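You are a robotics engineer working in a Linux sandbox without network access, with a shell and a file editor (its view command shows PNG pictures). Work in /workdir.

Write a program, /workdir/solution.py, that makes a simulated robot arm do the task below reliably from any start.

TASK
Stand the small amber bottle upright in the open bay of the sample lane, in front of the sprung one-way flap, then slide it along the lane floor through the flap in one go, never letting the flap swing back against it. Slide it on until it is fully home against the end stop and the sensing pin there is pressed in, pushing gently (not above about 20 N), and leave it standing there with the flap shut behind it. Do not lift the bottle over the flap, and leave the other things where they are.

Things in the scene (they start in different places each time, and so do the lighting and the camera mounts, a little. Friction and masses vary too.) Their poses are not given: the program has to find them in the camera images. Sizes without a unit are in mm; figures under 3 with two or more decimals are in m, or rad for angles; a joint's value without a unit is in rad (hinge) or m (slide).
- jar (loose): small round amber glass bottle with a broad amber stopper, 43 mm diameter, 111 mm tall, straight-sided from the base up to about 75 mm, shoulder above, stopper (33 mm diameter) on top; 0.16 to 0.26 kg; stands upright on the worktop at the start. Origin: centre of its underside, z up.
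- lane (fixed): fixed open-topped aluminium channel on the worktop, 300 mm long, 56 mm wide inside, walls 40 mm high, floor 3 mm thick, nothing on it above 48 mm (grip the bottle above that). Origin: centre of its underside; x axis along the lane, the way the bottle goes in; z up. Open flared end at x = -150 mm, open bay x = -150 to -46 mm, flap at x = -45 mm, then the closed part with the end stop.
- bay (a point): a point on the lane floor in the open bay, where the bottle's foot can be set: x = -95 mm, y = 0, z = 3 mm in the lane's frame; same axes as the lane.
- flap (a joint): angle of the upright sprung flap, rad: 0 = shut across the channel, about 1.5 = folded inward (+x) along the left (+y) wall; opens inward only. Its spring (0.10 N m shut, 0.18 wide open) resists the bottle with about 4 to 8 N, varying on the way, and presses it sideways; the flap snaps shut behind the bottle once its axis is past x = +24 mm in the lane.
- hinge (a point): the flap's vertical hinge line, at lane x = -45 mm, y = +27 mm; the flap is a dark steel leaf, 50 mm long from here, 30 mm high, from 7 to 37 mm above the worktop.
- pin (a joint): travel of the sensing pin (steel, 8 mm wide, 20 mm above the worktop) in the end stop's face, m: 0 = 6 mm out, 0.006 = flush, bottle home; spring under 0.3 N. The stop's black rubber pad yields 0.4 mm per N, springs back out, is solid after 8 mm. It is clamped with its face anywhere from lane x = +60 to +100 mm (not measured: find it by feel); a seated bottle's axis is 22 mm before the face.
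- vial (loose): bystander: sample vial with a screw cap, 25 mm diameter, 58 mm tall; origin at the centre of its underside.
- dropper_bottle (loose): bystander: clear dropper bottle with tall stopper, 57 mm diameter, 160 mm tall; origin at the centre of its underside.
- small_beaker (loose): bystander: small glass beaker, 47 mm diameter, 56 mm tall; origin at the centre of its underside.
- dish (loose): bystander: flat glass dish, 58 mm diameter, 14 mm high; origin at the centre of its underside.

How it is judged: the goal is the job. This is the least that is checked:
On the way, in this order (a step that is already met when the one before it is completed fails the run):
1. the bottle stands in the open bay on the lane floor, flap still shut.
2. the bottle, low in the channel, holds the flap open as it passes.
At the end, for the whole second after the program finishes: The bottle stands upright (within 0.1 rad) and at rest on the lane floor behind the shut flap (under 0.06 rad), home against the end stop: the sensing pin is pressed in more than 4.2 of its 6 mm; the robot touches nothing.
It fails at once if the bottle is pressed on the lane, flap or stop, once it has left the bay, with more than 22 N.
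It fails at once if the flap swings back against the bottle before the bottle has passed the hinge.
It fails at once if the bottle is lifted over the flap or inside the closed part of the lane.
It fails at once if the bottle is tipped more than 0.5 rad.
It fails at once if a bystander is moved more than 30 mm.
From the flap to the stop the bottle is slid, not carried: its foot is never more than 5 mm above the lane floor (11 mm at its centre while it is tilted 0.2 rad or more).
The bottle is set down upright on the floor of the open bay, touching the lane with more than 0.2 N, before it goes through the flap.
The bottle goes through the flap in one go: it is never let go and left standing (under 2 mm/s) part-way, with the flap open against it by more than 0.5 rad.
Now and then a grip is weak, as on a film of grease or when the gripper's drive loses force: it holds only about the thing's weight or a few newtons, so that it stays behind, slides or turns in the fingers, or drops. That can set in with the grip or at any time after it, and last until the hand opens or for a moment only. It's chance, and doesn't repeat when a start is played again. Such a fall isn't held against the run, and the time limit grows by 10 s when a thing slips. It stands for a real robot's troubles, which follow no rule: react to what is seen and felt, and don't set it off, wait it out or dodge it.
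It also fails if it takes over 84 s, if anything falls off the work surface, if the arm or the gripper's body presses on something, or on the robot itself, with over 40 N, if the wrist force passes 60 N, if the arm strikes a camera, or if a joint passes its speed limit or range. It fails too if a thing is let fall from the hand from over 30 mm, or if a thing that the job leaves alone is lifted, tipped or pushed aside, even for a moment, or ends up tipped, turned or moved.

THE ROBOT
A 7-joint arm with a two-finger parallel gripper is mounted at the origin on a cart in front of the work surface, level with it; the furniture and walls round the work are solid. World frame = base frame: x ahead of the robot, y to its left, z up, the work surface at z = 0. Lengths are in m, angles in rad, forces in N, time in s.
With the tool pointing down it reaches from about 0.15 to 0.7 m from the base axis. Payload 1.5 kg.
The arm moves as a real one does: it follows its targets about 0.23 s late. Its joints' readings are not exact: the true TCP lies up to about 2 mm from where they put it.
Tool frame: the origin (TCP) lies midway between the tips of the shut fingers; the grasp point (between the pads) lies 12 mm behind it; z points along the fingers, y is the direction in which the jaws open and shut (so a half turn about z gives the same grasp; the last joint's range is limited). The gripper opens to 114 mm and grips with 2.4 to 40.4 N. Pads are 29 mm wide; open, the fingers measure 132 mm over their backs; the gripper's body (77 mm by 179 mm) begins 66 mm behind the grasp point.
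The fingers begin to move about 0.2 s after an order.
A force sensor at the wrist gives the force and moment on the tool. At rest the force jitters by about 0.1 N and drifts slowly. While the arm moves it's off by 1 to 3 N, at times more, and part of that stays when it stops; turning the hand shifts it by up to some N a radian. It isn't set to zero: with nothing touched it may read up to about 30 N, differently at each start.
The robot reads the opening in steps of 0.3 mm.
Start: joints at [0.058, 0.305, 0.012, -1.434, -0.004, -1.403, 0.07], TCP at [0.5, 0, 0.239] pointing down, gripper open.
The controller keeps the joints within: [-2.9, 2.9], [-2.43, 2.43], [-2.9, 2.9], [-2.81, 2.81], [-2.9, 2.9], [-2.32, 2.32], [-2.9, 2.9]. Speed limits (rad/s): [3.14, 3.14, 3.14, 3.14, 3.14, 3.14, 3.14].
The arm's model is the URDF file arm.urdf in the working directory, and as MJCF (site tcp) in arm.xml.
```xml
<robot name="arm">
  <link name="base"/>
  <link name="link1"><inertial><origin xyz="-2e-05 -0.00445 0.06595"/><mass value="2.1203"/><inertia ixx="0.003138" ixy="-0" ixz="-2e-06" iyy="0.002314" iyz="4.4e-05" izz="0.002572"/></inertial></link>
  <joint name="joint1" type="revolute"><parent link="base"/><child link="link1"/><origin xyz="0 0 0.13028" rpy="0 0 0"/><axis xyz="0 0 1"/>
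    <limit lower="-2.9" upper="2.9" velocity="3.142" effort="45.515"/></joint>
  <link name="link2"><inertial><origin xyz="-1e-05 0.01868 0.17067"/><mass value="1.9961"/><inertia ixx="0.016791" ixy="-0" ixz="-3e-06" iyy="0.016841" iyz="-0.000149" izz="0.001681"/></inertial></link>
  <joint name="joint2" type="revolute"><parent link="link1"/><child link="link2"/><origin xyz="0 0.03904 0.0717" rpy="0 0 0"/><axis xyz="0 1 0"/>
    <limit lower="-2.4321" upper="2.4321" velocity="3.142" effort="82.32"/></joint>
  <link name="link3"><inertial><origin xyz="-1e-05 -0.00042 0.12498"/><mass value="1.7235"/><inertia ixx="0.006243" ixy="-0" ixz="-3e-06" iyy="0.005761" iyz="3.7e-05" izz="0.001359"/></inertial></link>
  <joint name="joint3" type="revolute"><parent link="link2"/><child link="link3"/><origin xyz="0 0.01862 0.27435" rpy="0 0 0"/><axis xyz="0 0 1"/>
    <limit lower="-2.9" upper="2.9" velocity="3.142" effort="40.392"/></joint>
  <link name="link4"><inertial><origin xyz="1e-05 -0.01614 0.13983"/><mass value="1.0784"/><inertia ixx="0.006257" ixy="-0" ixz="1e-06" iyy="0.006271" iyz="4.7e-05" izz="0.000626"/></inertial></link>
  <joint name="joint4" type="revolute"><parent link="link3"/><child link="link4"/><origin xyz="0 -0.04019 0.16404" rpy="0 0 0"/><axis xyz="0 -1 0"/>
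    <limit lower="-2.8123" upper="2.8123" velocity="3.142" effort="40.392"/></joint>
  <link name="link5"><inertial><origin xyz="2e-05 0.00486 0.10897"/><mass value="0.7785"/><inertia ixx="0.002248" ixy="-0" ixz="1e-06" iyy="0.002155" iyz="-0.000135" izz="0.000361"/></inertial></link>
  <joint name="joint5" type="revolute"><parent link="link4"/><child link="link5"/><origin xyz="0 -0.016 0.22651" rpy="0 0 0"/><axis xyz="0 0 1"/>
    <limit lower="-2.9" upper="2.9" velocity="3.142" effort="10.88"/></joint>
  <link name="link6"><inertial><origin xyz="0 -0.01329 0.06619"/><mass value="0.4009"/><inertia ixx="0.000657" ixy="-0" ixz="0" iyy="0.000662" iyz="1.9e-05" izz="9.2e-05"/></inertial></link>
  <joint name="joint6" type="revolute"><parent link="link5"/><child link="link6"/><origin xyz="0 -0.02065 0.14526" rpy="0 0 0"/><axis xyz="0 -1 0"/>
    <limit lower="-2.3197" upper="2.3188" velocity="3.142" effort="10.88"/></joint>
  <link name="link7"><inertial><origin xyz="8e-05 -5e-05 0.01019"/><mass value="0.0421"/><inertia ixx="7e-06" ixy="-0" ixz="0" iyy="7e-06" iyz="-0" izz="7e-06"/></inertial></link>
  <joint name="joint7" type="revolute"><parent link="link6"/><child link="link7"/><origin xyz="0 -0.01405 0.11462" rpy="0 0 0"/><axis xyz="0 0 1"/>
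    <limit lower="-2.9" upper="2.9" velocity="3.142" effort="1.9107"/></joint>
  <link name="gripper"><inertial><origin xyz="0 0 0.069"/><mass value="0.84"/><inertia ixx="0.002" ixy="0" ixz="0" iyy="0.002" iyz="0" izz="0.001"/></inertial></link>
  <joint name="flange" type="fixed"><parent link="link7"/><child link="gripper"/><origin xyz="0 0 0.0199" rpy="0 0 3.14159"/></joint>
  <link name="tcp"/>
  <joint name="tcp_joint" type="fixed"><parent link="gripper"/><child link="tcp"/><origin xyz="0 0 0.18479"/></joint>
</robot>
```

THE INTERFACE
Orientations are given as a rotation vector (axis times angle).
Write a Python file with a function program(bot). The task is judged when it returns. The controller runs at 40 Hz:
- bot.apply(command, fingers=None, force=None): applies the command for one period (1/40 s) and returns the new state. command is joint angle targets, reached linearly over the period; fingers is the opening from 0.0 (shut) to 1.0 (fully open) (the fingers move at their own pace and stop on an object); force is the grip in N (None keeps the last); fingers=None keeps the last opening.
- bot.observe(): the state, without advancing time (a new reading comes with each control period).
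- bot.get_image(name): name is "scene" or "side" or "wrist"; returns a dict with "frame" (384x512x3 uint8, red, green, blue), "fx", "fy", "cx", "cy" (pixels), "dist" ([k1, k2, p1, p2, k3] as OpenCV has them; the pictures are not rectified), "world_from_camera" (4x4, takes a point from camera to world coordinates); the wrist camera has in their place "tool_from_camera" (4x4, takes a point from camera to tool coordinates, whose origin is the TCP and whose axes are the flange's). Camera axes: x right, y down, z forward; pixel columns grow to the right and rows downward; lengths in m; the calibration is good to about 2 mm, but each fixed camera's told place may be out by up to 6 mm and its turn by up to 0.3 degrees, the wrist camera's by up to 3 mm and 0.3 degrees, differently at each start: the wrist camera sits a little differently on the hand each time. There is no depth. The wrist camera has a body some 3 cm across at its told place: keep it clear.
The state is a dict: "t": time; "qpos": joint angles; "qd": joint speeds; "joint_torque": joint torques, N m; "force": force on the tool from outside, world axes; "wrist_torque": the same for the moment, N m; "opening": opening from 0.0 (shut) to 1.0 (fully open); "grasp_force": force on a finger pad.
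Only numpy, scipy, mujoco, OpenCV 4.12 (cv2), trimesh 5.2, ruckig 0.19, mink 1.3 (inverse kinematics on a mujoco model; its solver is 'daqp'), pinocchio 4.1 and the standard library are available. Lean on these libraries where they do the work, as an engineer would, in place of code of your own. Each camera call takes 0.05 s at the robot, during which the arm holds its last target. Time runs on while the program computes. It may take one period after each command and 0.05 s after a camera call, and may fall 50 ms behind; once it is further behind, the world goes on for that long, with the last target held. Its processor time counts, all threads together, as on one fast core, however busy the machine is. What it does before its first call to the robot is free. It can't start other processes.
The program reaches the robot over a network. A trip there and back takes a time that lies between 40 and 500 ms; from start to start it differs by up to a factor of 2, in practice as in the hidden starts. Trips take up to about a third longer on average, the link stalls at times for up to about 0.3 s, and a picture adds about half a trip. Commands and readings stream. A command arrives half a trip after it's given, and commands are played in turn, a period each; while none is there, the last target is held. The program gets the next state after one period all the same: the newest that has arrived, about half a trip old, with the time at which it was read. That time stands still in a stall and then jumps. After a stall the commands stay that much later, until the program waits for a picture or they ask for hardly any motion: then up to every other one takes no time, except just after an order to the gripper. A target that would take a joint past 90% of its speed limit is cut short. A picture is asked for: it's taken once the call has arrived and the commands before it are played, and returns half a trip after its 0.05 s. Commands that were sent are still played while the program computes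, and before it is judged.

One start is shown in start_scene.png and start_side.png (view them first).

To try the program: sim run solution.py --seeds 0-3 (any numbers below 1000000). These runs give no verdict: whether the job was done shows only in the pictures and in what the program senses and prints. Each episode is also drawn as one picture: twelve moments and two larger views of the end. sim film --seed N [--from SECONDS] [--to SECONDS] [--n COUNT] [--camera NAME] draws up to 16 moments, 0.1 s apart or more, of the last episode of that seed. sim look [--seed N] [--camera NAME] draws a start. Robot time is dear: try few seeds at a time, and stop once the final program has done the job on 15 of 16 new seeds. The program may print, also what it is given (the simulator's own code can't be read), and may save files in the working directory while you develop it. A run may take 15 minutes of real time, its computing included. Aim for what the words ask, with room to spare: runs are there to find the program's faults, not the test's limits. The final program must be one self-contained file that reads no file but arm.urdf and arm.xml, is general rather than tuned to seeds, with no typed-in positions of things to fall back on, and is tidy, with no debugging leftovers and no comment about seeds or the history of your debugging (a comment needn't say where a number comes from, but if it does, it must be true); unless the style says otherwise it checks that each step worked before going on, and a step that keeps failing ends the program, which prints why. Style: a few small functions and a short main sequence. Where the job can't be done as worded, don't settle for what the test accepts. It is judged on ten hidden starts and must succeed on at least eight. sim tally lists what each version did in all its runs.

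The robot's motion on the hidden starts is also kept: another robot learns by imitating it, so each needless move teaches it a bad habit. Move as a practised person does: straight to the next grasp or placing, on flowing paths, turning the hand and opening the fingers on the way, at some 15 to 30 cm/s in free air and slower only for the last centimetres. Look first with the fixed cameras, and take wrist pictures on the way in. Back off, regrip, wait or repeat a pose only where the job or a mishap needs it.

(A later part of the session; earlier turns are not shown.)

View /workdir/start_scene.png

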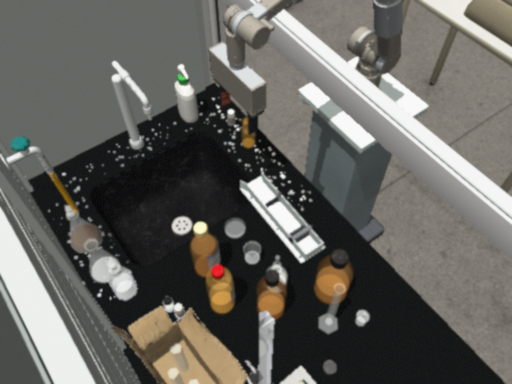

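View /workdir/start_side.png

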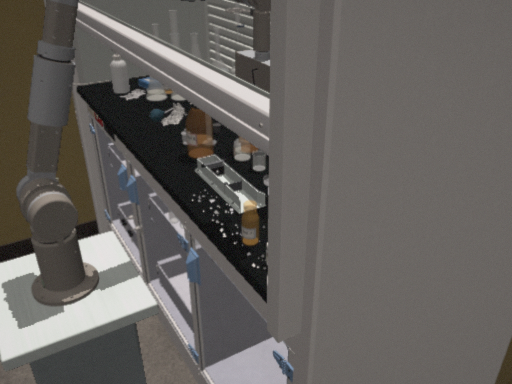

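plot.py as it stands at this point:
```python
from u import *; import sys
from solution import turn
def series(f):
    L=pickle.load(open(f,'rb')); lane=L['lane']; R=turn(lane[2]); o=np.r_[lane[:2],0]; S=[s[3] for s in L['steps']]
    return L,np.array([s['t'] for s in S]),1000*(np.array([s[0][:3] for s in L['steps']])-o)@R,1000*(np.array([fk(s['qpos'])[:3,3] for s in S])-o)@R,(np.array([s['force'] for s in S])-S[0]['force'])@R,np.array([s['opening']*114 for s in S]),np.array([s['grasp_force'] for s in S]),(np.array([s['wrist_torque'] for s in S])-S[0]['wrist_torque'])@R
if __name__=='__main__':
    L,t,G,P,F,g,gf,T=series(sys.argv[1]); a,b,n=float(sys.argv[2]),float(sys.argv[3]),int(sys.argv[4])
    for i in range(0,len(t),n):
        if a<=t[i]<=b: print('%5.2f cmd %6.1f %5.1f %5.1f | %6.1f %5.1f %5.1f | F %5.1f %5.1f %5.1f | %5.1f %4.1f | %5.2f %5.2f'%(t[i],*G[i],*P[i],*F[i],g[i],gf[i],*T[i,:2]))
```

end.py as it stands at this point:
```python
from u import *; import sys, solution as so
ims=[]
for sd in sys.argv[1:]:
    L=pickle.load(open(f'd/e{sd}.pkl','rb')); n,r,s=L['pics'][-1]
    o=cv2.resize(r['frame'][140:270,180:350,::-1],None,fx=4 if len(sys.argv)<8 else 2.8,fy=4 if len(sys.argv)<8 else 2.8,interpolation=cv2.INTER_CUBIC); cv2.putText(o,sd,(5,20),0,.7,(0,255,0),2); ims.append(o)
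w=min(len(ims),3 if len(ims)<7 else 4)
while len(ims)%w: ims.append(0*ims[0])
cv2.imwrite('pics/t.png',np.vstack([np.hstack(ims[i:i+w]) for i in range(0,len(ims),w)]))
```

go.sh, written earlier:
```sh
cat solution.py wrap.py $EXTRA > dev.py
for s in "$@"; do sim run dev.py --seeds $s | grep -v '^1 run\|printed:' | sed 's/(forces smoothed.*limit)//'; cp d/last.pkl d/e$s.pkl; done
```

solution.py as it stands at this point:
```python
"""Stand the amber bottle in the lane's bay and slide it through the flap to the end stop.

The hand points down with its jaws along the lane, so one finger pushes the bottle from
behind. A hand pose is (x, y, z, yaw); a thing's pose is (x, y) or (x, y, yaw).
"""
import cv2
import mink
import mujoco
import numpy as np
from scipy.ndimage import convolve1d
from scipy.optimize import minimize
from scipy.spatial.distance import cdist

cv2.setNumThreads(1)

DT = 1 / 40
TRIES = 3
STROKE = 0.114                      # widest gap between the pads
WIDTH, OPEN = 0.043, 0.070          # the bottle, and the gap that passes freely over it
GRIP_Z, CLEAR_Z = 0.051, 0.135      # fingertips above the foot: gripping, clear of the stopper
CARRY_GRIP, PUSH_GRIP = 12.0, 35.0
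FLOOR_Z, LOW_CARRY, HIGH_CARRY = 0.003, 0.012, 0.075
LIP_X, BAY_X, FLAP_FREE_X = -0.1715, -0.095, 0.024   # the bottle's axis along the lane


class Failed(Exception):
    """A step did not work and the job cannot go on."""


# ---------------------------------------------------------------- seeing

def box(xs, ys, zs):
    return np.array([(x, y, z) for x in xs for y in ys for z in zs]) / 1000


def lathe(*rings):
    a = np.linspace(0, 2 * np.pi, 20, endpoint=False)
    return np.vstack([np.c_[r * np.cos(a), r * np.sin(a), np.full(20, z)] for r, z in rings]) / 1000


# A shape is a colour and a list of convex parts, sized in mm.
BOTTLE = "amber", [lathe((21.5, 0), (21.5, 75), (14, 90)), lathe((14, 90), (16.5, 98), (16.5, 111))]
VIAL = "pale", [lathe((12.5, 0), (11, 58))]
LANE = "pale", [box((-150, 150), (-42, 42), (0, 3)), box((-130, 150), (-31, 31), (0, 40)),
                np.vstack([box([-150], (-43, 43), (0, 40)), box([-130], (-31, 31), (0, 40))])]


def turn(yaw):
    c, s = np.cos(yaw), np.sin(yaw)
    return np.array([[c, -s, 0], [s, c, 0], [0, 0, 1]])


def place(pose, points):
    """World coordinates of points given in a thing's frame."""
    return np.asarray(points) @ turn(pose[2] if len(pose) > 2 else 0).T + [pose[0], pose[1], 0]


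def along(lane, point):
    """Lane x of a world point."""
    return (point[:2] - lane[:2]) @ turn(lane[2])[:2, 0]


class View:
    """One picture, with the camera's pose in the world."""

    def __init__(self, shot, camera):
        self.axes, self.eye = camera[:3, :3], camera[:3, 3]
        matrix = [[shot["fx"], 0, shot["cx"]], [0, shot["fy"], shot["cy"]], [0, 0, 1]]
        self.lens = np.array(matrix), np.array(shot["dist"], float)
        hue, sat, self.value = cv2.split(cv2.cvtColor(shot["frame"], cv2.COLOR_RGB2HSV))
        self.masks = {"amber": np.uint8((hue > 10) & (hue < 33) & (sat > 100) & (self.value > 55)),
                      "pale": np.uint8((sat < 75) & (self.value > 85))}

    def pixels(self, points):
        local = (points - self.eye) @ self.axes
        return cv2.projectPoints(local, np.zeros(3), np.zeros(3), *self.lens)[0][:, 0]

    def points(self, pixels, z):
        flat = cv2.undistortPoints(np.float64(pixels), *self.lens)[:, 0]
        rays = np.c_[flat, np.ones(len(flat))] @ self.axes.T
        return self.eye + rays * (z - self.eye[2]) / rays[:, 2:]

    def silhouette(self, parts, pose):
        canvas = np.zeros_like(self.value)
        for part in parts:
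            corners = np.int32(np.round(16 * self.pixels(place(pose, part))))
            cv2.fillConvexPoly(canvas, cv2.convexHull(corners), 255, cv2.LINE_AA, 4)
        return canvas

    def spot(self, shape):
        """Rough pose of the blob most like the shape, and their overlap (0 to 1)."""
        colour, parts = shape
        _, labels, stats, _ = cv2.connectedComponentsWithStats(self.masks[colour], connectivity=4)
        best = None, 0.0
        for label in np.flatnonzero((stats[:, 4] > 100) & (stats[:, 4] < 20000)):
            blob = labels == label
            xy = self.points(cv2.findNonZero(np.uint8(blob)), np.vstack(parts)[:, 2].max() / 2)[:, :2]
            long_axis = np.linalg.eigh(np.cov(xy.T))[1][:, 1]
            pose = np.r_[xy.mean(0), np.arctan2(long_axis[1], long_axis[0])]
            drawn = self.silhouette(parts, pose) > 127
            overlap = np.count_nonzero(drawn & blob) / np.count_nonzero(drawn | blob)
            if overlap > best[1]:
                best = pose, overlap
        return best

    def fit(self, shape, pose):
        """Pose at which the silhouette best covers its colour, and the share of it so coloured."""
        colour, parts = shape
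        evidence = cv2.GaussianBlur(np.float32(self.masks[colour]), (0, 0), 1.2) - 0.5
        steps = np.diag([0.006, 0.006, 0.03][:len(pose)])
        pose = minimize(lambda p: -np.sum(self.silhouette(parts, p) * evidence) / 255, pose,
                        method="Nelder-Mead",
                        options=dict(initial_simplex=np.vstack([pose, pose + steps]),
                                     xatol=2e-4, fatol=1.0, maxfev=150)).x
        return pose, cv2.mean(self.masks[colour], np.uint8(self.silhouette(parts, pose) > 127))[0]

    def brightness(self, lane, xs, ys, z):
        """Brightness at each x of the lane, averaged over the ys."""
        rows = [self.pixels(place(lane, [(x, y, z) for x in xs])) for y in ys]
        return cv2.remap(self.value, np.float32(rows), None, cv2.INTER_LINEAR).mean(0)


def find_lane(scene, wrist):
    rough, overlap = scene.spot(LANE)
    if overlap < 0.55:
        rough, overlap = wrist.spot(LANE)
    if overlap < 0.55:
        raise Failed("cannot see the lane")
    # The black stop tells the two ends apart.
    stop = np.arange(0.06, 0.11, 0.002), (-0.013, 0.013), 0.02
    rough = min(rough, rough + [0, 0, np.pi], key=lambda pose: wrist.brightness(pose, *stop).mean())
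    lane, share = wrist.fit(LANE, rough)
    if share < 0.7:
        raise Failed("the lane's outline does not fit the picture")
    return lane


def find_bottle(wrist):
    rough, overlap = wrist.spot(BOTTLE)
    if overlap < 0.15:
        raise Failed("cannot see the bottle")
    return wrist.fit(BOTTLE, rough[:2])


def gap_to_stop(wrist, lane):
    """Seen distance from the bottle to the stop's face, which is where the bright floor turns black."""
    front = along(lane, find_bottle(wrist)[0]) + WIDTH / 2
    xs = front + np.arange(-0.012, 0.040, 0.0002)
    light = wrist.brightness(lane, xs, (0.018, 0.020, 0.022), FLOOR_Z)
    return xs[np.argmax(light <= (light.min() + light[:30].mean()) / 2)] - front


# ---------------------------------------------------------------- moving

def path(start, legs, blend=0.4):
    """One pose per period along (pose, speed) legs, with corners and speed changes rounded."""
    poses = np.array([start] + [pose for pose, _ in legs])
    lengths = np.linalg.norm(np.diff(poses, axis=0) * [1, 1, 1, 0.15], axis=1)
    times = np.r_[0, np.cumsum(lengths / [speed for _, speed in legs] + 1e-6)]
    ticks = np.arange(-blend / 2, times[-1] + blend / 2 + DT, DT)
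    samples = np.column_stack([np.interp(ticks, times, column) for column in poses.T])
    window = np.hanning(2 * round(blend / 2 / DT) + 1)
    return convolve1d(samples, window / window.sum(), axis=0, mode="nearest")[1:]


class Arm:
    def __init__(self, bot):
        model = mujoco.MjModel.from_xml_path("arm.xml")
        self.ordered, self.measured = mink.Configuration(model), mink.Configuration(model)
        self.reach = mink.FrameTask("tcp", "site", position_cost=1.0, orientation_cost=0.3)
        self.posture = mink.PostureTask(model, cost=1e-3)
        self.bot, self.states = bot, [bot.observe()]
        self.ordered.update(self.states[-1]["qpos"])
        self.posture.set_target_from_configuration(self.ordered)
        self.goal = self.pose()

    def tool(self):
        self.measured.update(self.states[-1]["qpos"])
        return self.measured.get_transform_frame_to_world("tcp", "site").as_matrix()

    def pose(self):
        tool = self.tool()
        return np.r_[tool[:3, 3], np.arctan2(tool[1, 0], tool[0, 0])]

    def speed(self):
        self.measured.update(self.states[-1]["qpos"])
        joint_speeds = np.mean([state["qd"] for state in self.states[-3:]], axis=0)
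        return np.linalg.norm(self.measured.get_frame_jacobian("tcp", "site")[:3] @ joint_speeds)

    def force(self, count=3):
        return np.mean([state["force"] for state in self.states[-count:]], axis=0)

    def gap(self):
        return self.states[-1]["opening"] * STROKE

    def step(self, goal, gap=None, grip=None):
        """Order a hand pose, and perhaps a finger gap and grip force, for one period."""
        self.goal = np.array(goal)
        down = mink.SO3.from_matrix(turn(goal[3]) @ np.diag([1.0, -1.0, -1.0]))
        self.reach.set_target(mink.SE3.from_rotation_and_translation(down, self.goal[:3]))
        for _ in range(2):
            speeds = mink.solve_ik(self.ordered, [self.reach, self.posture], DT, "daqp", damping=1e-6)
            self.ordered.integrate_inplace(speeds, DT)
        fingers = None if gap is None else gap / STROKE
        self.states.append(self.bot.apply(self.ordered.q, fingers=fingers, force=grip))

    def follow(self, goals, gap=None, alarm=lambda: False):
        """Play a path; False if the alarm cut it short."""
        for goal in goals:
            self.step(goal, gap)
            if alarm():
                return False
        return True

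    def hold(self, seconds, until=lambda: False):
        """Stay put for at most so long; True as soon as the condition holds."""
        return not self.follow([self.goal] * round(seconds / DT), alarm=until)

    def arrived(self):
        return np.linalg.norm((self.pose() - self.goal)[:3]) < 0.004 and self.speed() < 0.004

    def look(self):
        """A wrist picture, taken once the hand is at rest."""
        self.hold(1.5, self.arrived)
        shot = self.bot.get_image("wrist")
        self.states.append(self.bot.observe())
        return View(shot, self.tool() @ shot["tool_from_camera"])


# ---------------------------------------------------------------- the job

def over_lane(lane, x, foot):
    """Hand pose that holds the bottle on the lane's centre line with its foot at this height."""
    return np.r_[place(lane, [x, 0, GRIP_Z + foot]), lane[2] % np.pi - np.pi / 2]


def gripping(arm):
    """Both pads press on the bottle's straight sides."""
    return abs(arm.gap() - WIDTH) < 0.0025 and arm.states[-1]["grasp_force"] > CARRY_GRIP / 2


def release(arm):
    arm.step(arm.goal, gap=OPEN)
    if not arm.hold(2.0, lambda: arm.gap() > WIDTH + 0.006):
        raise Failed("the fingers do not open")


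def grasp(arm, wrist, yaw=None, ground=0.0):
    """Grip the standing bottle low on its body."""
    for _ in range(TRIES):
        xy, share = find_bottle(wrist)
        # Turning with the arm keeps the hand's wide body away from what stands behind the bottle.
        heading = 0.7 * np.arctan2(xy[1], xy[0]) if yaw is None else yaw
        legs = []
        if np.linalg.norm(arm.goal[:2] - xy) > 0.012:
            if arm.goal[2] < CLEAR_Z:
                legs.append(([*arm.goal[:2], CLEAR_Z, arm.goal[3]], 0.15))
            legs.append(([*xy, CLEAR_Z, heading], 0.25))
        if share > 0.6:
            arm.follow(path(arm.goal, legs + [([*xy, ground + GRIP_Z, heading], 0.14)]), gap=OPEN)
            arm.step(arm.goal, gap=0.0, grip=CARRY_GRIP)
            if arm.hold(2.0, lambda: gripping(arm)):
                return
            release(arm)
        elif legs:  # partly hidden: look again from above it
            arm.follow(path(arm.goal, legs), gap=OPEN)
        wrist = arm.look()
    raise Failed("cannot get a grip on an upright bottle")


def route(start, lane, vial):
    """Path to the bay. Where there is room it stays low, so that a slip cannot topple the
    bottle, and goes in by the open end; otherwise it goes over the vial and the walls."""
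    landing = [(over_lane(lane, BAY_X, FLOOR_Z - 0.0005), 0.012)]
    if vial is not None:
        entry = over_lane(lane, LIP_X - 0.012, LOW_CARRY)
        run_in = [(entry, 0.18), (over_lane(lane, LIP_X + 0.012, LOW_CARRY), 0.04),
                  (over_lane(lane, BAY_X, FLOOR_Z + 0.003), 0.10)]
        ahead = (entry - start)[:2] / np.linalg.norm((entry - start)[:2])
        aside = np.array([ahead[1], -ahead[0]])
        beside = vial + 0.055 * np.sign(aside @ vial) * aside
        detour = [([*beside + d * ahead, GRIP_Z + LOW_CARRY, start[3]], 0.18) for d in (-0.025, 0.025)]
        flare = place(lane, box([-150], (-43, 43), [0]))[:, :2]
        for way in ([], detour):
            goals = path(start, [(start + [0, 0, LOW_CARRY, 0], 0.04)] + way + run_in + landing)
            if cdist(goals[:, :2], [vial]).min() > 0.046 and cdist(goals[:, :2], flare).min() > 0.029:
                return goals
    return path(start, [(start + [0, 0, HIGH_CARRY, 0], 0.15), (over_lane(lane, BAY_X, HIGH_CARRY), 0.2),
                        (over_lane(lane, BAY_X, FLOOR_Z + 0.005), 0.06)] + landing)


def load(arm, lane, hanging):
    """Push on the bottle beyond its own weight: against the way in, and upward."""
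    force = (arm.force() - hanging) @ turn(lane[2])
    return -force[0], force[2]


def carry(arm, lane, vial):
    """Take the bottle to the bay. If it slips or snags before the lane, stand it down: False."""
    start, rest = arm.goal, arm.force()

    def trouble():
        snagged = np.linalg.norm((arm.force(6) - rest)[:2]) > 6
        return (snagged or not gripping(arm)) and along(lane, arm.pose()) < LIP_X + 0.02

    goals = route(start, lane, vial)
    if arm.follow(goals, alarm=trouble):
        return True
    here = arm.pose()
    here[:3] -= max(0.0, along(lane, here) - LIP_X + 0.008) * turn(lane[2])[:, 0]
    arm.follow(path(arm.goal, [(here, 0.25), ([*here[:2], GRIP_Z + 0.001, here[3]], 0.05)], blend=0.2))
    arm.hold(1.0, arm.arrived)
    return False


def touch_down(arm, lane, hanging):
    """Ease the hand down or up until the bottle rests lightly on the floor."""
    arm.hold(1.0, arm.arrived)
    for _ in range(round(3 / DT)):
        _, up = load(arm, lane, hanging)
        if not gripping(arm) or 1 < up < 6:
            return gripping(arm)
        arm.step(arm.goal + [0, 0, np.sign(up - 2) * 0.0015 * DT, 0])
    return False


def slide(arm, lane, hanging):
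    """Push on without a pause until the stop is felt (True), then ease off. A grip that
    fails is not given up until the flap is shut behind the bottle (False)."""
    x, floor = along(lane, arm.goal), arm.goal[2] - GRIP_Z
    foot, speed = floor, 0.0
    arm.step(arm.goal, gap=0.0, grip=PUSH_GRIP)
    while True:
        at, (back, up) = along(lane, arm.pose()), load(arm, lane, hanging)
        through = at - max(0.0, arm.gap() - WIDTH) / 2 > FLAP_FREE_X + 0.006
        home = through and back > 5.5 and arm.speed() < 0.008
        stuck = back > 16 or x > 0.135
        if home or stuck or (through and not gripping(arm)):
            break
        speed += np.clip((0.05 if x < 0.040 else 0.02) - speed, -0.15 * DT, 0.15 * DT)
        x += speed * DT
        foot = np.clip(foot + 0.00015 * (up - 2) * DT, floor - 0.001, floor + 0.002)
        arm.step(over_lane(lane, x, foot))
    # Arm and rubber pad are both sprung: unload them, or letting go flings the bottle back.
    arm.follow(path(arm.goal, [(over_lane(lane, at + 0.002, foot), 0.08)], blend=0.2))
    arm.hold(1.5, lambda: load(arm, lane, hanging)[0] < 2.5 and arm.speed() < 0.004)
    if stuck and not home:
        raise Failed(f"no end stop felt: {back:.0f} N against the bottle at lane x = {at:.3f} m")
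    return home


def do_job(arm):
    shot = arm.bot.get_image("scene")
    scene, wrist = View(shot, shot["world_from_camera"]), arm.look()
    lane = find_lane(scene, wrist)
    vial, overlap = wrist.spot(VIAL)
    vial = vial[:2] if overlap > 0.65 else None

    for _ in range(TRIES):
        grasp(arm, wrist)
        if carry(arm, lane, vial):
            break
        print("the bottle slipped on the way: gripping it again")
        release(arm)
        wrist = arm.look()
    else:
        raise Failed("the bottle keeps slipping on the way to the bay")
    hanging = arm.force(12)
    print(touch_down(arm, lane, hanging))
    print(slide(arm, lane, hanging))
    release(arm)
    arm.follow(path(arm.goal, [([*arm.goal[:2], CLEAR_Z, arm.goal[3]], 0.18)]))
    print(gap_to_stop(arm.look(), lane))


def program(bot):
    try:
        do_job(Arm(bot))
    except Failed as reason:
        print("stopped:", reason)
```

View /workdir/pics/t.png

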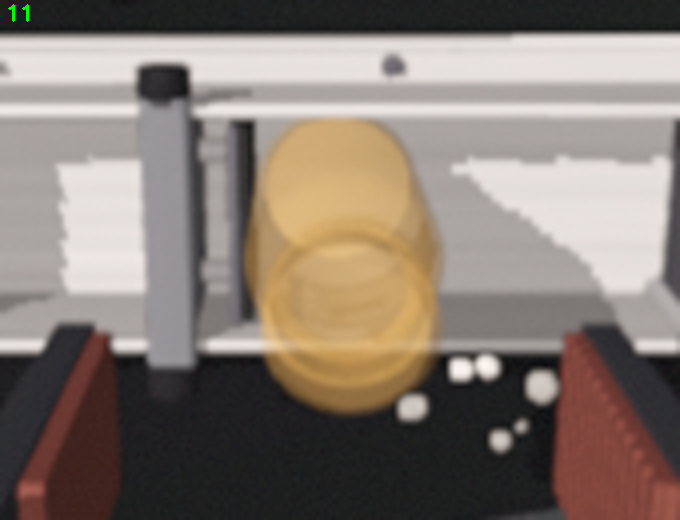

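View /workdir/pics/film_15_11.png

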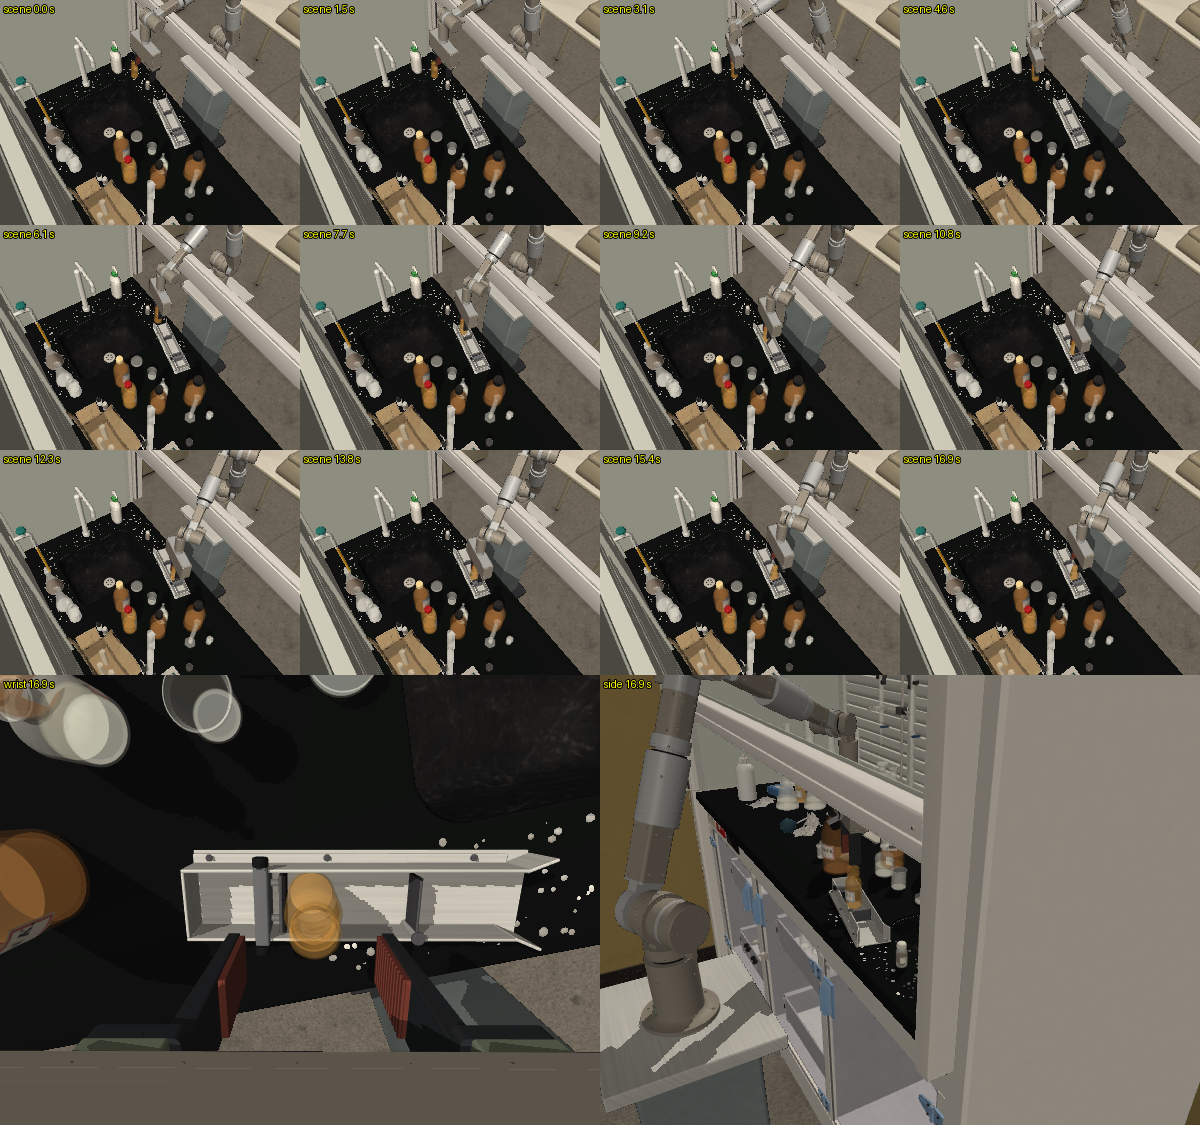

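```bash
cd /workdir; python - <<'E'
s=open('solution.py').read()
a=s.index('def find_bottle'); b=s.index('# ---------------------------------------------------------------- moving')
s=s[:a]+'''def find_bottle(wrist, left_at=None):
    """The standing bottle's place and how much of it shows; first sought where it was let go."""
    if left_at is not None:
        xy, share = wrist.fit(BOTTLE, left_at)
        if share > 0.4:
            return xy, share
    rough, overlap = wrist.spot(BOTTLE)
    if overlap < 0.15 or (left_at is not None and np.linalg.norm(rough[:2] - left_at) > 0.2):
        raise Failed("cannot see the bottle")
    return wrist.fit(BOTTLE, rough[:2])


def gap_to_stop(wrist, lane, bottle):
    """Seen distance from the bottle to the stop's face, where the bright floor turns black."""
    offsets = np.arange(-0.012, 0.040, 0.0002)
    light = wrist.brightness(lane, along(lane, bottle) + 0.022 + offsets, (-0.019, -0.017), FLOOR_Z)
    return offsets[np.argmax(light <= (light.min() + light[:30].mean()) / 2)]


'''+s[b:]
a=s.index('def grasp('); b=s.index('def route(')
s=s[:a]+'''def grasp(arm, lane, bottle, share):
    """Grip the standing bottle low on its body."""
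    if in_lane(lane, bottle):
        height, yaw = over_lane(lane, 0, FLOOR_Z)[2:]
    else:  # turning with the arm keeps the hand's wide body off what stands behind the bottle
        height, yaw = GRIP_Z, 0.7 * np.arctan2(bottle[1], bottle[0])
    legs = []
    if share < 0.55 or np.linalg.norm(arm.goal[:2] - bottle) > 0.012:
        legs = [([*arm.goal[:2], max(arm.goal[2], CLEAR_Z), arm.goal[3]], 0.15),
                ([*bottle, CLEAR_Z, yaw], 0.25)]
    if share < 0.55:  # largely hidden: look again from above it
        arm.follow(path(arm.goal, legs), gap=OPEN)
        legs, (bottle, share) = [], find_bottle(arm.look(), bottle)
        if share < 0.55:
            raise Failed("the bottle does not look upright")
    arm.follow(path(arm.goal, legs + [([*bottle, height, yaw], 0.14)]), gap=OPEN)
    arm.step(arm.goal, gap=0.0, grip=CARRY_GRIP)
    return arm.hold(2.0, lambda: gripping(arm))


'''+s[b:]
s=s.replace('''def gripping(''','''def in_lane(lane, point):
    x, y = (point[:2] - lane[:2]) @ turn(lane[2])[:2, :2]
    return abs(x) < 0.140 and abs(y) < 0.020


def gripping(''')
s=s.replace("FLOOR_Z - 0.0005), 0.012","FLOOR_Z + 0.0005), 0.012")
a=s.index('def load('); b=s.index('def program(')
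s=s[:a]+'''def carry(arm, lane, vial):
    """Take the bottle to the bay. If it slips or snags before the lane, stand it down: False."""
    empty = arm.force(10)

    def trouble():
        hand, force = arm.pose(), arm.force(10) - empty
        weightless = hand[2] > GRIP_Z + LOW_CARRY - 0.002 and force[2] > -0.3
        snagged = np.linalg.norm(force[:2]) > 4
        return (weightless or snagged or not gripping(arm)) and along(lane, hand) < LIP_X + 0.02

    if arm.follow(route(arm.goal, lane, vial), alarm=trouble):
        return True
    here = arm.pose()
    here[:3] -= max(0.0, along(lane, here) - LIP_X + 0.008) * turn(lane[2])[:, 0]
    legs = [(here, 0.25)]
    if here[2] < GRIP_Z + 2 * LOW_CARRY:
        legs.append(([*here[:2], GRIP_Z + 0.001, here[3]], 0.05))
    arm.follow(path(arm.goal, legs, blend=0.2))
    arm.hold(1.0, arm.arrived)
    return False


def yielding(arm, lane, hanging):
    """Hand pose that gives way until the bottle only leans lightly forward and on the floor.
    It starts from the measured pose, as the servos wind up on any lasting position error."""
    axes = turn(lane[2])
    excess = (arm.force() - hanging) @ axes - [-1.5, 0.0, 1.5]
    give = axes @ (excess * [0.0009, 0.0004, 0.0002])
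    return np.r_[arm.pose()[:3] + give, arm.goal[3]]


def touch_down(arm, lane, hanging):
    """Lower the bottle until the bay's floor is felt to take its weight."""
    def landed():
        return (arm.force() - hanging)[2] > 1.2

    down = path(arm.goal, [(over_lane(lane, BAY_X, FLOOR_Z - 0.003), 0.0012)], blend=0.1)
    return (not arm.follow(down, alarm=landed) or arm.hold(0.8, landed)) and gripping(arm)


def slide(arm, lane, hanging):
    """Push on without a pause until the stop is felt (True), then ease off. A grip that
    fails is not given up until the flap is shut behind the bottle (False)."""
    def resistance():
        return (hanging - arm.force()) @ turn(lane[2])[:, 0]

    x, floor, speed = along(lane, arm.goal), arm.pose()[2], 0.0
    arm.step(arm.goal, gap=0.0, grip=PUSH_GRIP)
    while True:
        at, force = along(lane, arm.pose()), resistance()
        through = at - max(0.0, arm.gap() - WIDTH) / 2 > FLAP_FREE_X + 0.006
        home = through and force > 5 and arm.speed() < 0.008
        slipped = through and not gripping(arm)
        if home or slipped or force > 16 or x > 0.135:
            break
        speed += np.clip((0.05 if x < 0.040 else 0.02) - speed, -0.1 * DT, 0.1 * DT)
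        x += speed * DT
        height = np.clip(yielding(arm, lane, hanging)[2], floor - 0.002, floor + 0.002)
        arm.step(over_lane(lane, x, height - GRIP_Z))
    # Arm and rubber pad are both sprung: unload them, or letting go flings the bottle back.
    for _ in range(round(3 / DT)):
        arm.step(arm.goal + np.clip(yielding(arm, lane, hanging) - arm.goal, -0.1 * DT, 0.1 * DT))
        if resistance() < 3 and arm.speed() < 0.004:
            break
    if not (home or slipped):
        raise Failed(f"no end stop felt: {force:.0f} N against the bottle at lane x = {at:.3f} m")
    return not slipped


def deliver(arm, lane, vial):
    """Bring the gripped bottle home from wherever it stands."""
    if in_lane(lane, arm.goal):
        return slide(arm, lane, hanging=arm.force(10) - [0, 0, WEIGHT])
    if not carry(arm, lane, vial):
        return False
    hanging = arm.force(12)
    return touch_down(arm, lane, hanging) and slide(arm, lane, hanging)


def do_job(arm):
    shot = arm.bot.get_image("scene")
    scene, wrist = View(shot, shot["world_from_camera"]), arm.look()
    lane = find_lane(scene, wrist)
    bottle, share = find_bottle(wrist)
    vial, overlap = wrist.spot(VIAL)
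    vial = vial[:2] if overlap > 0.65 else None

    for _ in range(TRIES):
        home = grasp(arm, lane, bottle, share) and deliver(arm, lane, vial)
        release(arm)
        if home:
            arm.follow(path(arm.goal, [([*arm.goal[:2], CLEAR_Z, arm.goal[3]], 0.18)]))
        wrist = arm.look()
        bottle, share = find_bottle(wrist, arm.goal[:2])
        if home and (gap := gap_to_stop(wrist, lane, bottle)) < 0.002:
            print(f"done: the bottle stands at the stop (seen gap {1000 * gap:.1f} mm)")
            return
        print("the bottle is short of the stop" if home else "the grip did not hold")
    raise Failed(f"the bottle is not home after {TRIES} grips")


'''+s[b:]
s=s.replace("TRIES = 3","TRIES = 4").replace("CARRY_GRIP, PUSH_GRIP = 12.0, 35.0","CARRY_GRIP, PUSH_GRIP, WEIGHT = 12.0, 35.0, 2.0")
open('solution.py','w').write(s)
E
bash go.sh 1 2; python plot.py d/e1.pkl 5.5 24 4; python end.py 1 2
```

View /workdir/pics/t.png

```text
seed 1: ran (17.84 s, 0.05 s of it while the program computed)
  peaks : {'wrist_N': 10.42, 'joint_speed': 0.15}
    done: the bottle stands at the stop (seen gap -0.4 mm)
seed 1 drawn, picture: /workdir/pics/film_16_1.png
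seed 2: ran (24.27 s, 0.05 s of it while the program computed)
  peaks : {'wrist_N': 15.41, 'joint_speed': 0.2}
    the bottle is short of the stop
    done: the bottle stands at the stop (seen gap 0.4 mm)
seed 2 drawn, picture: /workdir/pics/film_17_2.png
 5.50 cmd -214.2  20.5  63.0 | -298.1  75.3  65.5 | F  -0.6   0.3  -2.2 |  41.5 12.0 |  0.01 -0.01
 5.60 cmd -200.0  11.0  63.0 | -283.9  65.9  65.1 | F   0.7   0.1  -2.9 |  41.5 12.0 |  0.02 -0.02
 5.67 cmd -187.9   3.6  63.0 | -274.3  59.7  64.6 | F  -0.6  -0.2  -2.7 |  41.5 12.0 |  0.02 -0.01
 5.80 cmd -180.4   0.4  63.0 | -255.2  47.3  63.8 | F  -0.1  -0.3  -2.9 |  41.5 12.0 |  0.02  0.00
 5.90 cmd -176.0   0.0  63.0 | -240.9  37.7  63.4 | F   0.6   0.4  -2.7 |  41.5 12.0 |  0.01 -0.01
 6.00 cmd -172.0  -0.0  63.0 | -226.6  28.1  63.1 | F  -0.6   0.6  -2.1 |  41.5 12.0 |  0.02 -0.01
 6.08 cmd -168.0   0.0  63.0 | -214.7  20.2  63.0 | F  -0.4  -1.1  -2.0 |  41.5 12.0 | -0.00 -0.02
 6.19 cmd -164.0   0.0  63.0 | -199.5  10.4  62.9 | F   1.2  -0.5  -2.4 |  41.5 12.0 |  0.01 -0.02
 6.28 cmd -158.6   0.0  62.8 | -188.2   4.4  63.0 | F   2.1  -1.2  -2.3 |  41.5 12.0 | -0.08 -0.25
 6.40 cmd -150.7   0.0  62.2 | -180.9   1.8  62.9 | F   0.7  -0.5  -2.1 |  41.5 12.0 | -0.00 -0.01
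 6.50 cmd -140.9   0.0  61.3 | -176.1   0.8  62.9 | F  -0.1  -0.8  -2.6 |  41.5 12.0 |  0.00 -0.01
 6.59 cmd -131.0  -0.0  60.3 | -172.3   0.4  62.9 | F   0.1  -0.5  -2.6 |  41.5 12.0 |  0.03 -0.01
 6.69 cmd -121.0  -0.0  59.4 | -168.2  -0.2  62.9 | F  -0.1  -0.1  -2.0 |  41.5 12.0 |  0.01  0.00
 6.81 cmd -111.1   0.0  58.5 | -163.1  -0.7  62.9 | F   0.5  -0.7  -2.8 |  41.5 12.0 |  0.02 -0.01
 6.90 cmd -101.9  -0.0  57.5 | -158.8  -1.4  62.7 | F  -0.2  -0.6  -2.7 |  41.5 12.0 |  0.02 -0.00
 7.00 cmd  -96.4  -0.0  56.5 | -149.9  -1.3  61.6 | F  -0.1  -0.5  -2.4 |  41.5 12.0 | -0.00  0.01
 7.10 cmd  -95.0  -0.0  55.4 | -139.3  -0.6  60.2 | F   0.6  -0.1  -2.2 |  41.5 12.0 |  0.02 -0.01
 7.20 cmd  -95.0  -0.0  54.7 | -129.2  -0.3  59.2 | F   0.3  -0.0  -2.7 |  41.5 12.0 |  0.02 -0.01
 7.30 cmd  -95.0  -0.0  54.5 | -119.1  -0.2  58.4 | F  -0.3  -0.3  -2.9 |  41.5 12.0 |  0.02 -0.02
 7.38 cmd  -95.0  -0.0  54.5 | -110.9  -0.1  57.9 | F  -0.0   0.0  -2.4 |  41.5 12.0 |  0.01 -0.01
 7.48 cmd  -95.0  -0.0  54.4 | -101.4  -0.1  57.4 | F   0.3  -0.6  -1.9 |  41.5 12.0 |  0.01  0.02
 7.60 cmd  -95.0  -0.0  54.3 |  -96.6  -0.4  57.1 | F   0.1  -0.6  -2.3 |  41.5 12.0 |  0.02  0.01
 7.70 cmd  -95.0  -0.0  54.2 |  -95.3  -0.3  56.7 | F   0.3  -0.6  -2.3 |  41.5 12.0 |  0.03 -0.04
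 7.80 cmd  -95.0  -0.0  54.1 |  -95.2  -0.4  56.6 | F   0.1  -0.6  -2.0 |  41.5 12.0 |  0.01 -0.01
 7.89 cmd  -95.0  -0.0  53.9 |  -95.2  -0.5  56.5 | F   0.1  -0.7  -2.2 |  41.5 12.0 |  0.01 -0.00
 7.99 cmd  -95.0  -0.0  53.8 |  -95.1  -0.4  56.0 | F   0.0  -0.8  -1.9 |  41.5 12.0 |  0.01 -0.01
 8.07 cmd  -95.0  -0.0  53.7 |  -95.2  -0.3  55.4 | F   0.4  -0.5  -2.0 |  41.5 12.0 |  0.01 -0.00
 8.20 cmd  -95.0  -0.0  53.6 |  -95.2   0.0  54.7 | F   0.4  -0.7  -2.3 |  41.5 12.0 |  0.01 -0.00
 8.28 cmd  -95.0  -0.0  53.5 |  -95.2   0.0  54.5 | F   0.4  -0.4  -1.5 |  41.5 12.0 |  0.01  0.00
 8.40 cmd  -94.9   0.0  54.4 |  -95.2   0.1  54.4 | F   0.1  -0.5  -0.5 |  41.5 12.0 |  0.01  0.01
 8.50 cmd  -94.1  -0.0  54.5 |  -95.2   0.2  54.4 | F   0.2  -0.5   0.2 |  41.5 12.0 |  0.01 -0.02
 8.60 cmd  -92.2  -0.0  54.7 |  -95.2   0.2  54.4 | F   0.3  -0.3   0.9 |  41.5 12.0 |  0.01 -0.00
 8.69 cmd  -89.3  -0.0  54.8 |  -95.2   0.2  54.4 | F   0.1  -0.3   1.6 |  41.2 35.1 |  0.00 -0.02
 8.80 cmd  -85.4  -0.0  55.0 |  -95.2   0.1  54.3 | F   0.3   0.1   2.5 |  41.2 35.0 |  0.09 -0.03
 8.87 cmd  -80.6  -0.0  55.1 |  -95.2   0.1  54.3 | F   0.3   0.2   2.7 |  41.2 35.0 |  0.10 -0.02
 9.00 cmd  -75.6  -0.0  55.1 |  -95.2   0.1  54.3 | F   0.3   0.1   2.7 |  41.2 35.0 |  0.09 -0.02
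 9.10 cmd  -70.6  -0.0  55.1 |  -95.1   0.1  54.4 | F  -0.7   0.1   2.1 |  41.2 35.0 |  0.08  0.13
 9.18 cmd  -65.6  -0.0  55.0 |  -94.8   0.0  54.4 | F  -1.1  -0.1   1.2 |  41.2 35.0 |  0.11  0.27
 9.30 cmd  -60.6  -0.0  54.7 |  -92.2   0.2  54.5 | F  -0.7  -0.9  -0.4 |  41.2 35.0 | -0.03  0.29
 9.40 cmd  -55.6  -0.0  54.6 |  -87.7   0.7  54.4 | F  -1.0  -0.3  -0.4 |  41.2 35.0 | -0.03  0.32
 9.50 cmd  -50.6  -0.0  54.7 |  -82.3   1.1  54.4 | F  -1.5  -0.6   0.6 |  41.2 35.0 | -0.05  0.38
 9.60 cmd  -45.6   0.0  54.8 |  -76.6   1.4  54.4 | F  -1.0  -0.3   0.8 |  41.2 35.0 |  0.00  0.38
 9.68 cmd  -40.6   0.0  54.7 |  -71.2   1.2  54.4 | F  -1.5  -0.8   0.3 |  41.2 35.0 |  0.01  0.34
 9.80 cmd  -35.6   0.0  54.7 |  -68.3   1.1  54.5 | F  -6.0   0.2   1.0 |  41.2 35.0 |  0.05  1.21
 9.90 cmd  -30.6   0.0  54.9 |  -64.5   1.2  54.5 | F  -5.6   0.5   0.7 |  41.2 35.0 |  0.14  1.36
10.00 cmd  -25.6   0.0  54.9 |  -61.9   1.4  54.6 | F  -7.1   0.0   0.9 |  41.2 35.0 |  0.18  1.66
10.08 cmd  -20.6   0.0  55.1 |  -59.6   1.7  54.6 | F  -8.6  -0.0   1.5 |  41.2 35.0 |  0.22  1.94
10.20 cmd  -15.6   0.0  55.1 |  -55.3   1.0  54.6 | F  -8.7  -0.7   0.8 |  41.2 35.0 |  0.04  2.01
10.29 cmd  -10.6   0.0  54.8 |  -51.3   0.1  54.6 | F  -9.0  -1.9  -0.4 |  41.2 35.0 | -0.18  1.95
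10.40 cmd   -5.6  -0.0  54.6 |  -44.2  -1.7  54.6 | F  -7.2  -2.4  -1.6 |  41.2 35.0 | -0.40  1.62
10.48 cmd   -0.6  -0.0  54.6 |  -37.8  -3.4  54.7 | F  -6.0  -3.3  -1.6 |  41.2 35.0 | -0.57  1.40
10.60 cmd    4.4  -0.0  54.4 |  -31.3  -3.5  54.7 | F  -5.9  -3.9  -2.6 |  41.2 35.0 | -0.56  1.34
10.69 cmd    9.4  -0.0  54.4 |  -25.7  -3.5  54.7 | F  -5.4  -3.0  -2.3 |  41.2 35.0 | -0.56  1.18
10.80 cmd   14.4  -0.0  54.4 |  -18.7  -3.5  54.6 | F  -3.6  -3.0  -2.0 |  41.2 35.0 | -0.55  0.99
10.88 cmd   19.4  -0.0  54.5 |  -14.0  -3.5  54.6 | F  -4.3  -3.3  -1.8 |  41.2 35.0 | -0.54  0.99
11.00 cmd   24.4  -0.0  54.6 |   -6.9  -3.3  54.6 | F  -3.8  -3.6  -1.6 |  41.2 35.0 | -0.65  0.78
11.10 cmd   29.4  -0.0  54.6 |    0.0  -2.3  54.7 | F  -2.8  -3.2  -1.3 |  41.2 35.0 | -0.68  0.70
11.20 cmd   34.4   0.0  54.6 |    6.3  -1.6  54.6 | F  -2.4  -3.4  -1.2 |  41.2 35.0 | -0.72  0.58
11.29 cmd   39.4   0.0  54.6 |   12.8  -1.2  54.6 | F  -1.1  -3.6  -1.1 |  41.2 35.0 | -0.75  0.24
11.40 cmd   44.0   0.0  54.7 |   21.6   2.7  54.4 | F  -1.2  -1.0   0.1 |  41.2 35.0 | -0.14  0.35
11.47 cmd   47.6  -0.0  54.8 |   24.6   3.8  54.4 | F  -1.2  -1.2   0.9 |  41.2 35.0 | -0.12  0.39
11.59 cmd   50.3  -0.0  55.0 |   24.9   3.6  54.4 | F  -1.5   1.0   2.6 |  41.2 35.0 |  0.26  0.31
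11.70 cmd   52.3  -0.0  55.2 |   27.2   2.2  54.5 | F  -3.2   1.1   1.9 |  41.2 35.0 |  0.29  0.67
11.80 cmd   54.3   0.0  54.9 |   33.5   0.5  54.4 | F  -1.3  -0.3   0.8 |  41.2 35.0 |  0.06  0.40
11.90 cmd   56.3  -0.0  54.8 |   38.9  -0.1  54.4 | F  -1.3  -0.4   1.1 |  41.2 35.0 |  0.05  0.41
12.00 cmd   58.3  -0.0  54.8 |   44.0  -0.1  54.4 | F  -1.6  -1.0  -0.3 |  41.2 35.0 |  0.01  0.34
12.09 cmd   60.3   0.0  54.6 |   48.0   0.2  54.4 | F  -1.2  -1.0  -0.7 |  41.2 35.0 | -0.01  0.32
12.20 cmd   62.3  -0.0  54.5 |   52.4   0.6  54.4 | F  -0.7  -0.7  -0.6 |  41.2 35.0 | -0.03  0.30
12.30 cmd   64.3  -0.0  54.5 |   53.4   0.7  54.4 | F  -1.1  -0.5  -0.5 |  41.2 35.0 |  0.02  0.31
12.40 cmd   66.3   0.0  54.5 |   53.6   0.6  54.5 | F  -1.8   0.0  -0.6 |  41.2 35.0 |  0.13  0.39
12.49 cmd   68.3  -0.0  54.6 |   54.0   0.6  54.5 | F  -2.9   0.5   0.2 |  41.2 35.0 |  0.18  0.69
12.60 cmd   70.3   0.0  54.8 |   54.8   0.5  54.5 | F  -4.3   0.9   0.9 |  41.2 35.0 |  0.29  1.05
12.68 cmd   69.0  -1.7  55.0 |   55.3   0.5  54.5 | F  -5.4   1.1   1.6 |  41.2 35.0 |  0.34  1.31
12.80 cmd   59.1  -0.1  55.1 |   56.0   0.5  54.6 | F  -6.9   1.5   1.6 |  41.2 35.0 |  0.40  1.58
12.90 cmd   51.0   1.1  55.1 |   56.6   0.5  54.6 | F  -7.9   1.0   1.8 |  41.2 35.0 |  0.41  1.81
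13.00 cmd   50.5   1.0  55.3 |   57.1   0.5  54.7 | F  -9.4   1.4   2.2 |  41.2 35.0 |  0.44  2.02
13.09 cmd   50.2   1.3  55.4 |   57.6   0.6  54.7 | F  -9.4   1.6   2.0 |  41.2 35.0 |  0.49  2.21
13.20 cmd   50.2   1.4  55.4 |   57.7   0.6  54.7 | F  -9.6   2.2   2.4 |  41.2 35.0 |  0.53  2.17
13.28 cmd   51.2   1.2  55.4 |   57.2   0.1  54.6 | F  -6.9   1.8   2.7 |  41.2 35.0 |  0.65  1.56
13.40 cmd   53.9   1.2  55.7 |   56.5   0.1  54.5 | F  -2.9   2.9   4.7 |  41.2 35.0 |  0.74  0.56
13.49 cmd   55.2   1.3  55.5 |   56.0   0.2  54.4 | F  -1.8   2.3   4.3 |  41.2 35.0 |  0.59  0.43
13.60 cmd   55.4   1.2  55.4 |   55.6   0.4  54.4 | F  -1.3   0.7   2.3 |  41.2 35.0 |  0.29  0.37
13.70 cmd   55.4   1.2  55.4 |   54.9   0.6  54.4 | F  -0.8  -0.3   0.5 |  41.2 35.0 |  0.09  0.30
13.80 cmd   55.4   1.2  55.4 |   54.4   0.7  54.4 | F  -0.9  -0.7  -0.5 |  41.2 35.0 |  0.08  0.29
13.90 cmd   55.4   1.2  55.4 |   54.1   0.7  54.4 | F  -0.5  -1.0  -1.2 |  41.2 35.0 | -0.02  0.25
13.99 cmd   55.4   1.2  55.4 |   54.0   0.8  54.4 | F  -0.8  -1.4  -1.5 |  41.2 35.0 | -0.12  0.28
14.09 cmd   55.4   1.2  55.4 |   53.9   0.8  54.5 | F  -0.7  -1.2  -1.6 |  41.2 35.0 | -0.11  0.27
14.20 cmd   55.4   1.2  55.4 |   56.6   2.1  54.8 | F  -0.3  -1.1   0.7 |  48.2  0.0 | -0.02  0.04
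14.29 cmd   55.4   1.2  55.5 |   60.6   3.2  54.8 | F   0.5  -0.3   0.3 |  58.1  0.0 | -0.00  0.02
14.39 cmd   55.4   1.2  58.7 |   59.9   2.2  54.9 | F   0.2  -0.3   0.4 |  67.7  0.0 |  0.01 -0.00
14.51 cmd   55.4   1.2  69.9 |   57.3   2.0  54.9 | F   0.6  -0.5  -0.3 |  69.9  0.0 |  0.01  0.01
14.61 cmd   55.4   1.2  86.9 |   56.2   1.7  55.2 | F   0.5  -0.7   0.1 |  69.9  0.0 |  0.00  0.00
14.70 cmd   55.4   1.2 104.9 |   56.3   1.5  55.4 | F   0.6  -0.8   0.1 |  69.9  0.0 |  0.01 -0.01
14.80 cmd   55.4   1.2 121.6 |   56.1   1.5  55.7 | F   0.4  -0.7  -0.2 |  69.9  0.0 | -0.00 -0.01
14.90 cmd   55.4   1.2 132.1 |   55.5   1.7  58.3 | F   0.4  -0.4  -0.5 |  69.9  0.0 |  0.00 -0.03
14.98 cmd   55.4   1.2 134.9 |   54.7   1.6  64.5 | F  -0.3  -0.6  -0.2 |  69.9  0.0 |  0.02 -0.01
15.07 cmd   55.4   1.2 135.0 |   54.4   1.0  75.6 | F  -0.1  -0.9   0.1 |  69.9  0.0 |  0.00 -0.00
15.20 cmd   55.4   1.2 135.0 |   54.4   0.5  94.8 | F  -0.1  -0.2  -1.0 |  69.9  0.0 |  0.01 -0.01
15.29 cmd   55.4   1.2 135.0 |   54.6   0.2 109.2 | F   0.7   0.0  -0.1 |  69.9  0.0 |  0.01 -0.02
15.40 cmd   55.4   1.2 135.0 |   54.6   0.0 122.7 | F   0.3  -0.8   0.7 |  69.9  0.0 |  0.01 -0.01
15.50 cmd   55.4   1.2 135.0 |   54.9   0.5 129.4 | F   0.2  -0.8   0.1 |  69.9  0.0 |  0.00 -0.02
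15.53 cmd   55.4   1.2 135.0 |   55.0   0.7 130.7 | F   0.6  -0.4   0.1 |  69.9  0.0 |  0.01 -0.02
15.70 cmd   55.4   1.2 135.0 |   55.2   1.3 133.6 | F   0.1  -0.2  -0.2 |  69.9  0.0 |  0.01 -0.01
15.78 cmd   55.4   1.2 135.0 |   55.3   1.3 134.1 | F   0.5  -0.3  -0.4 |  69.9  0.0 |  0.01 -0.00
```

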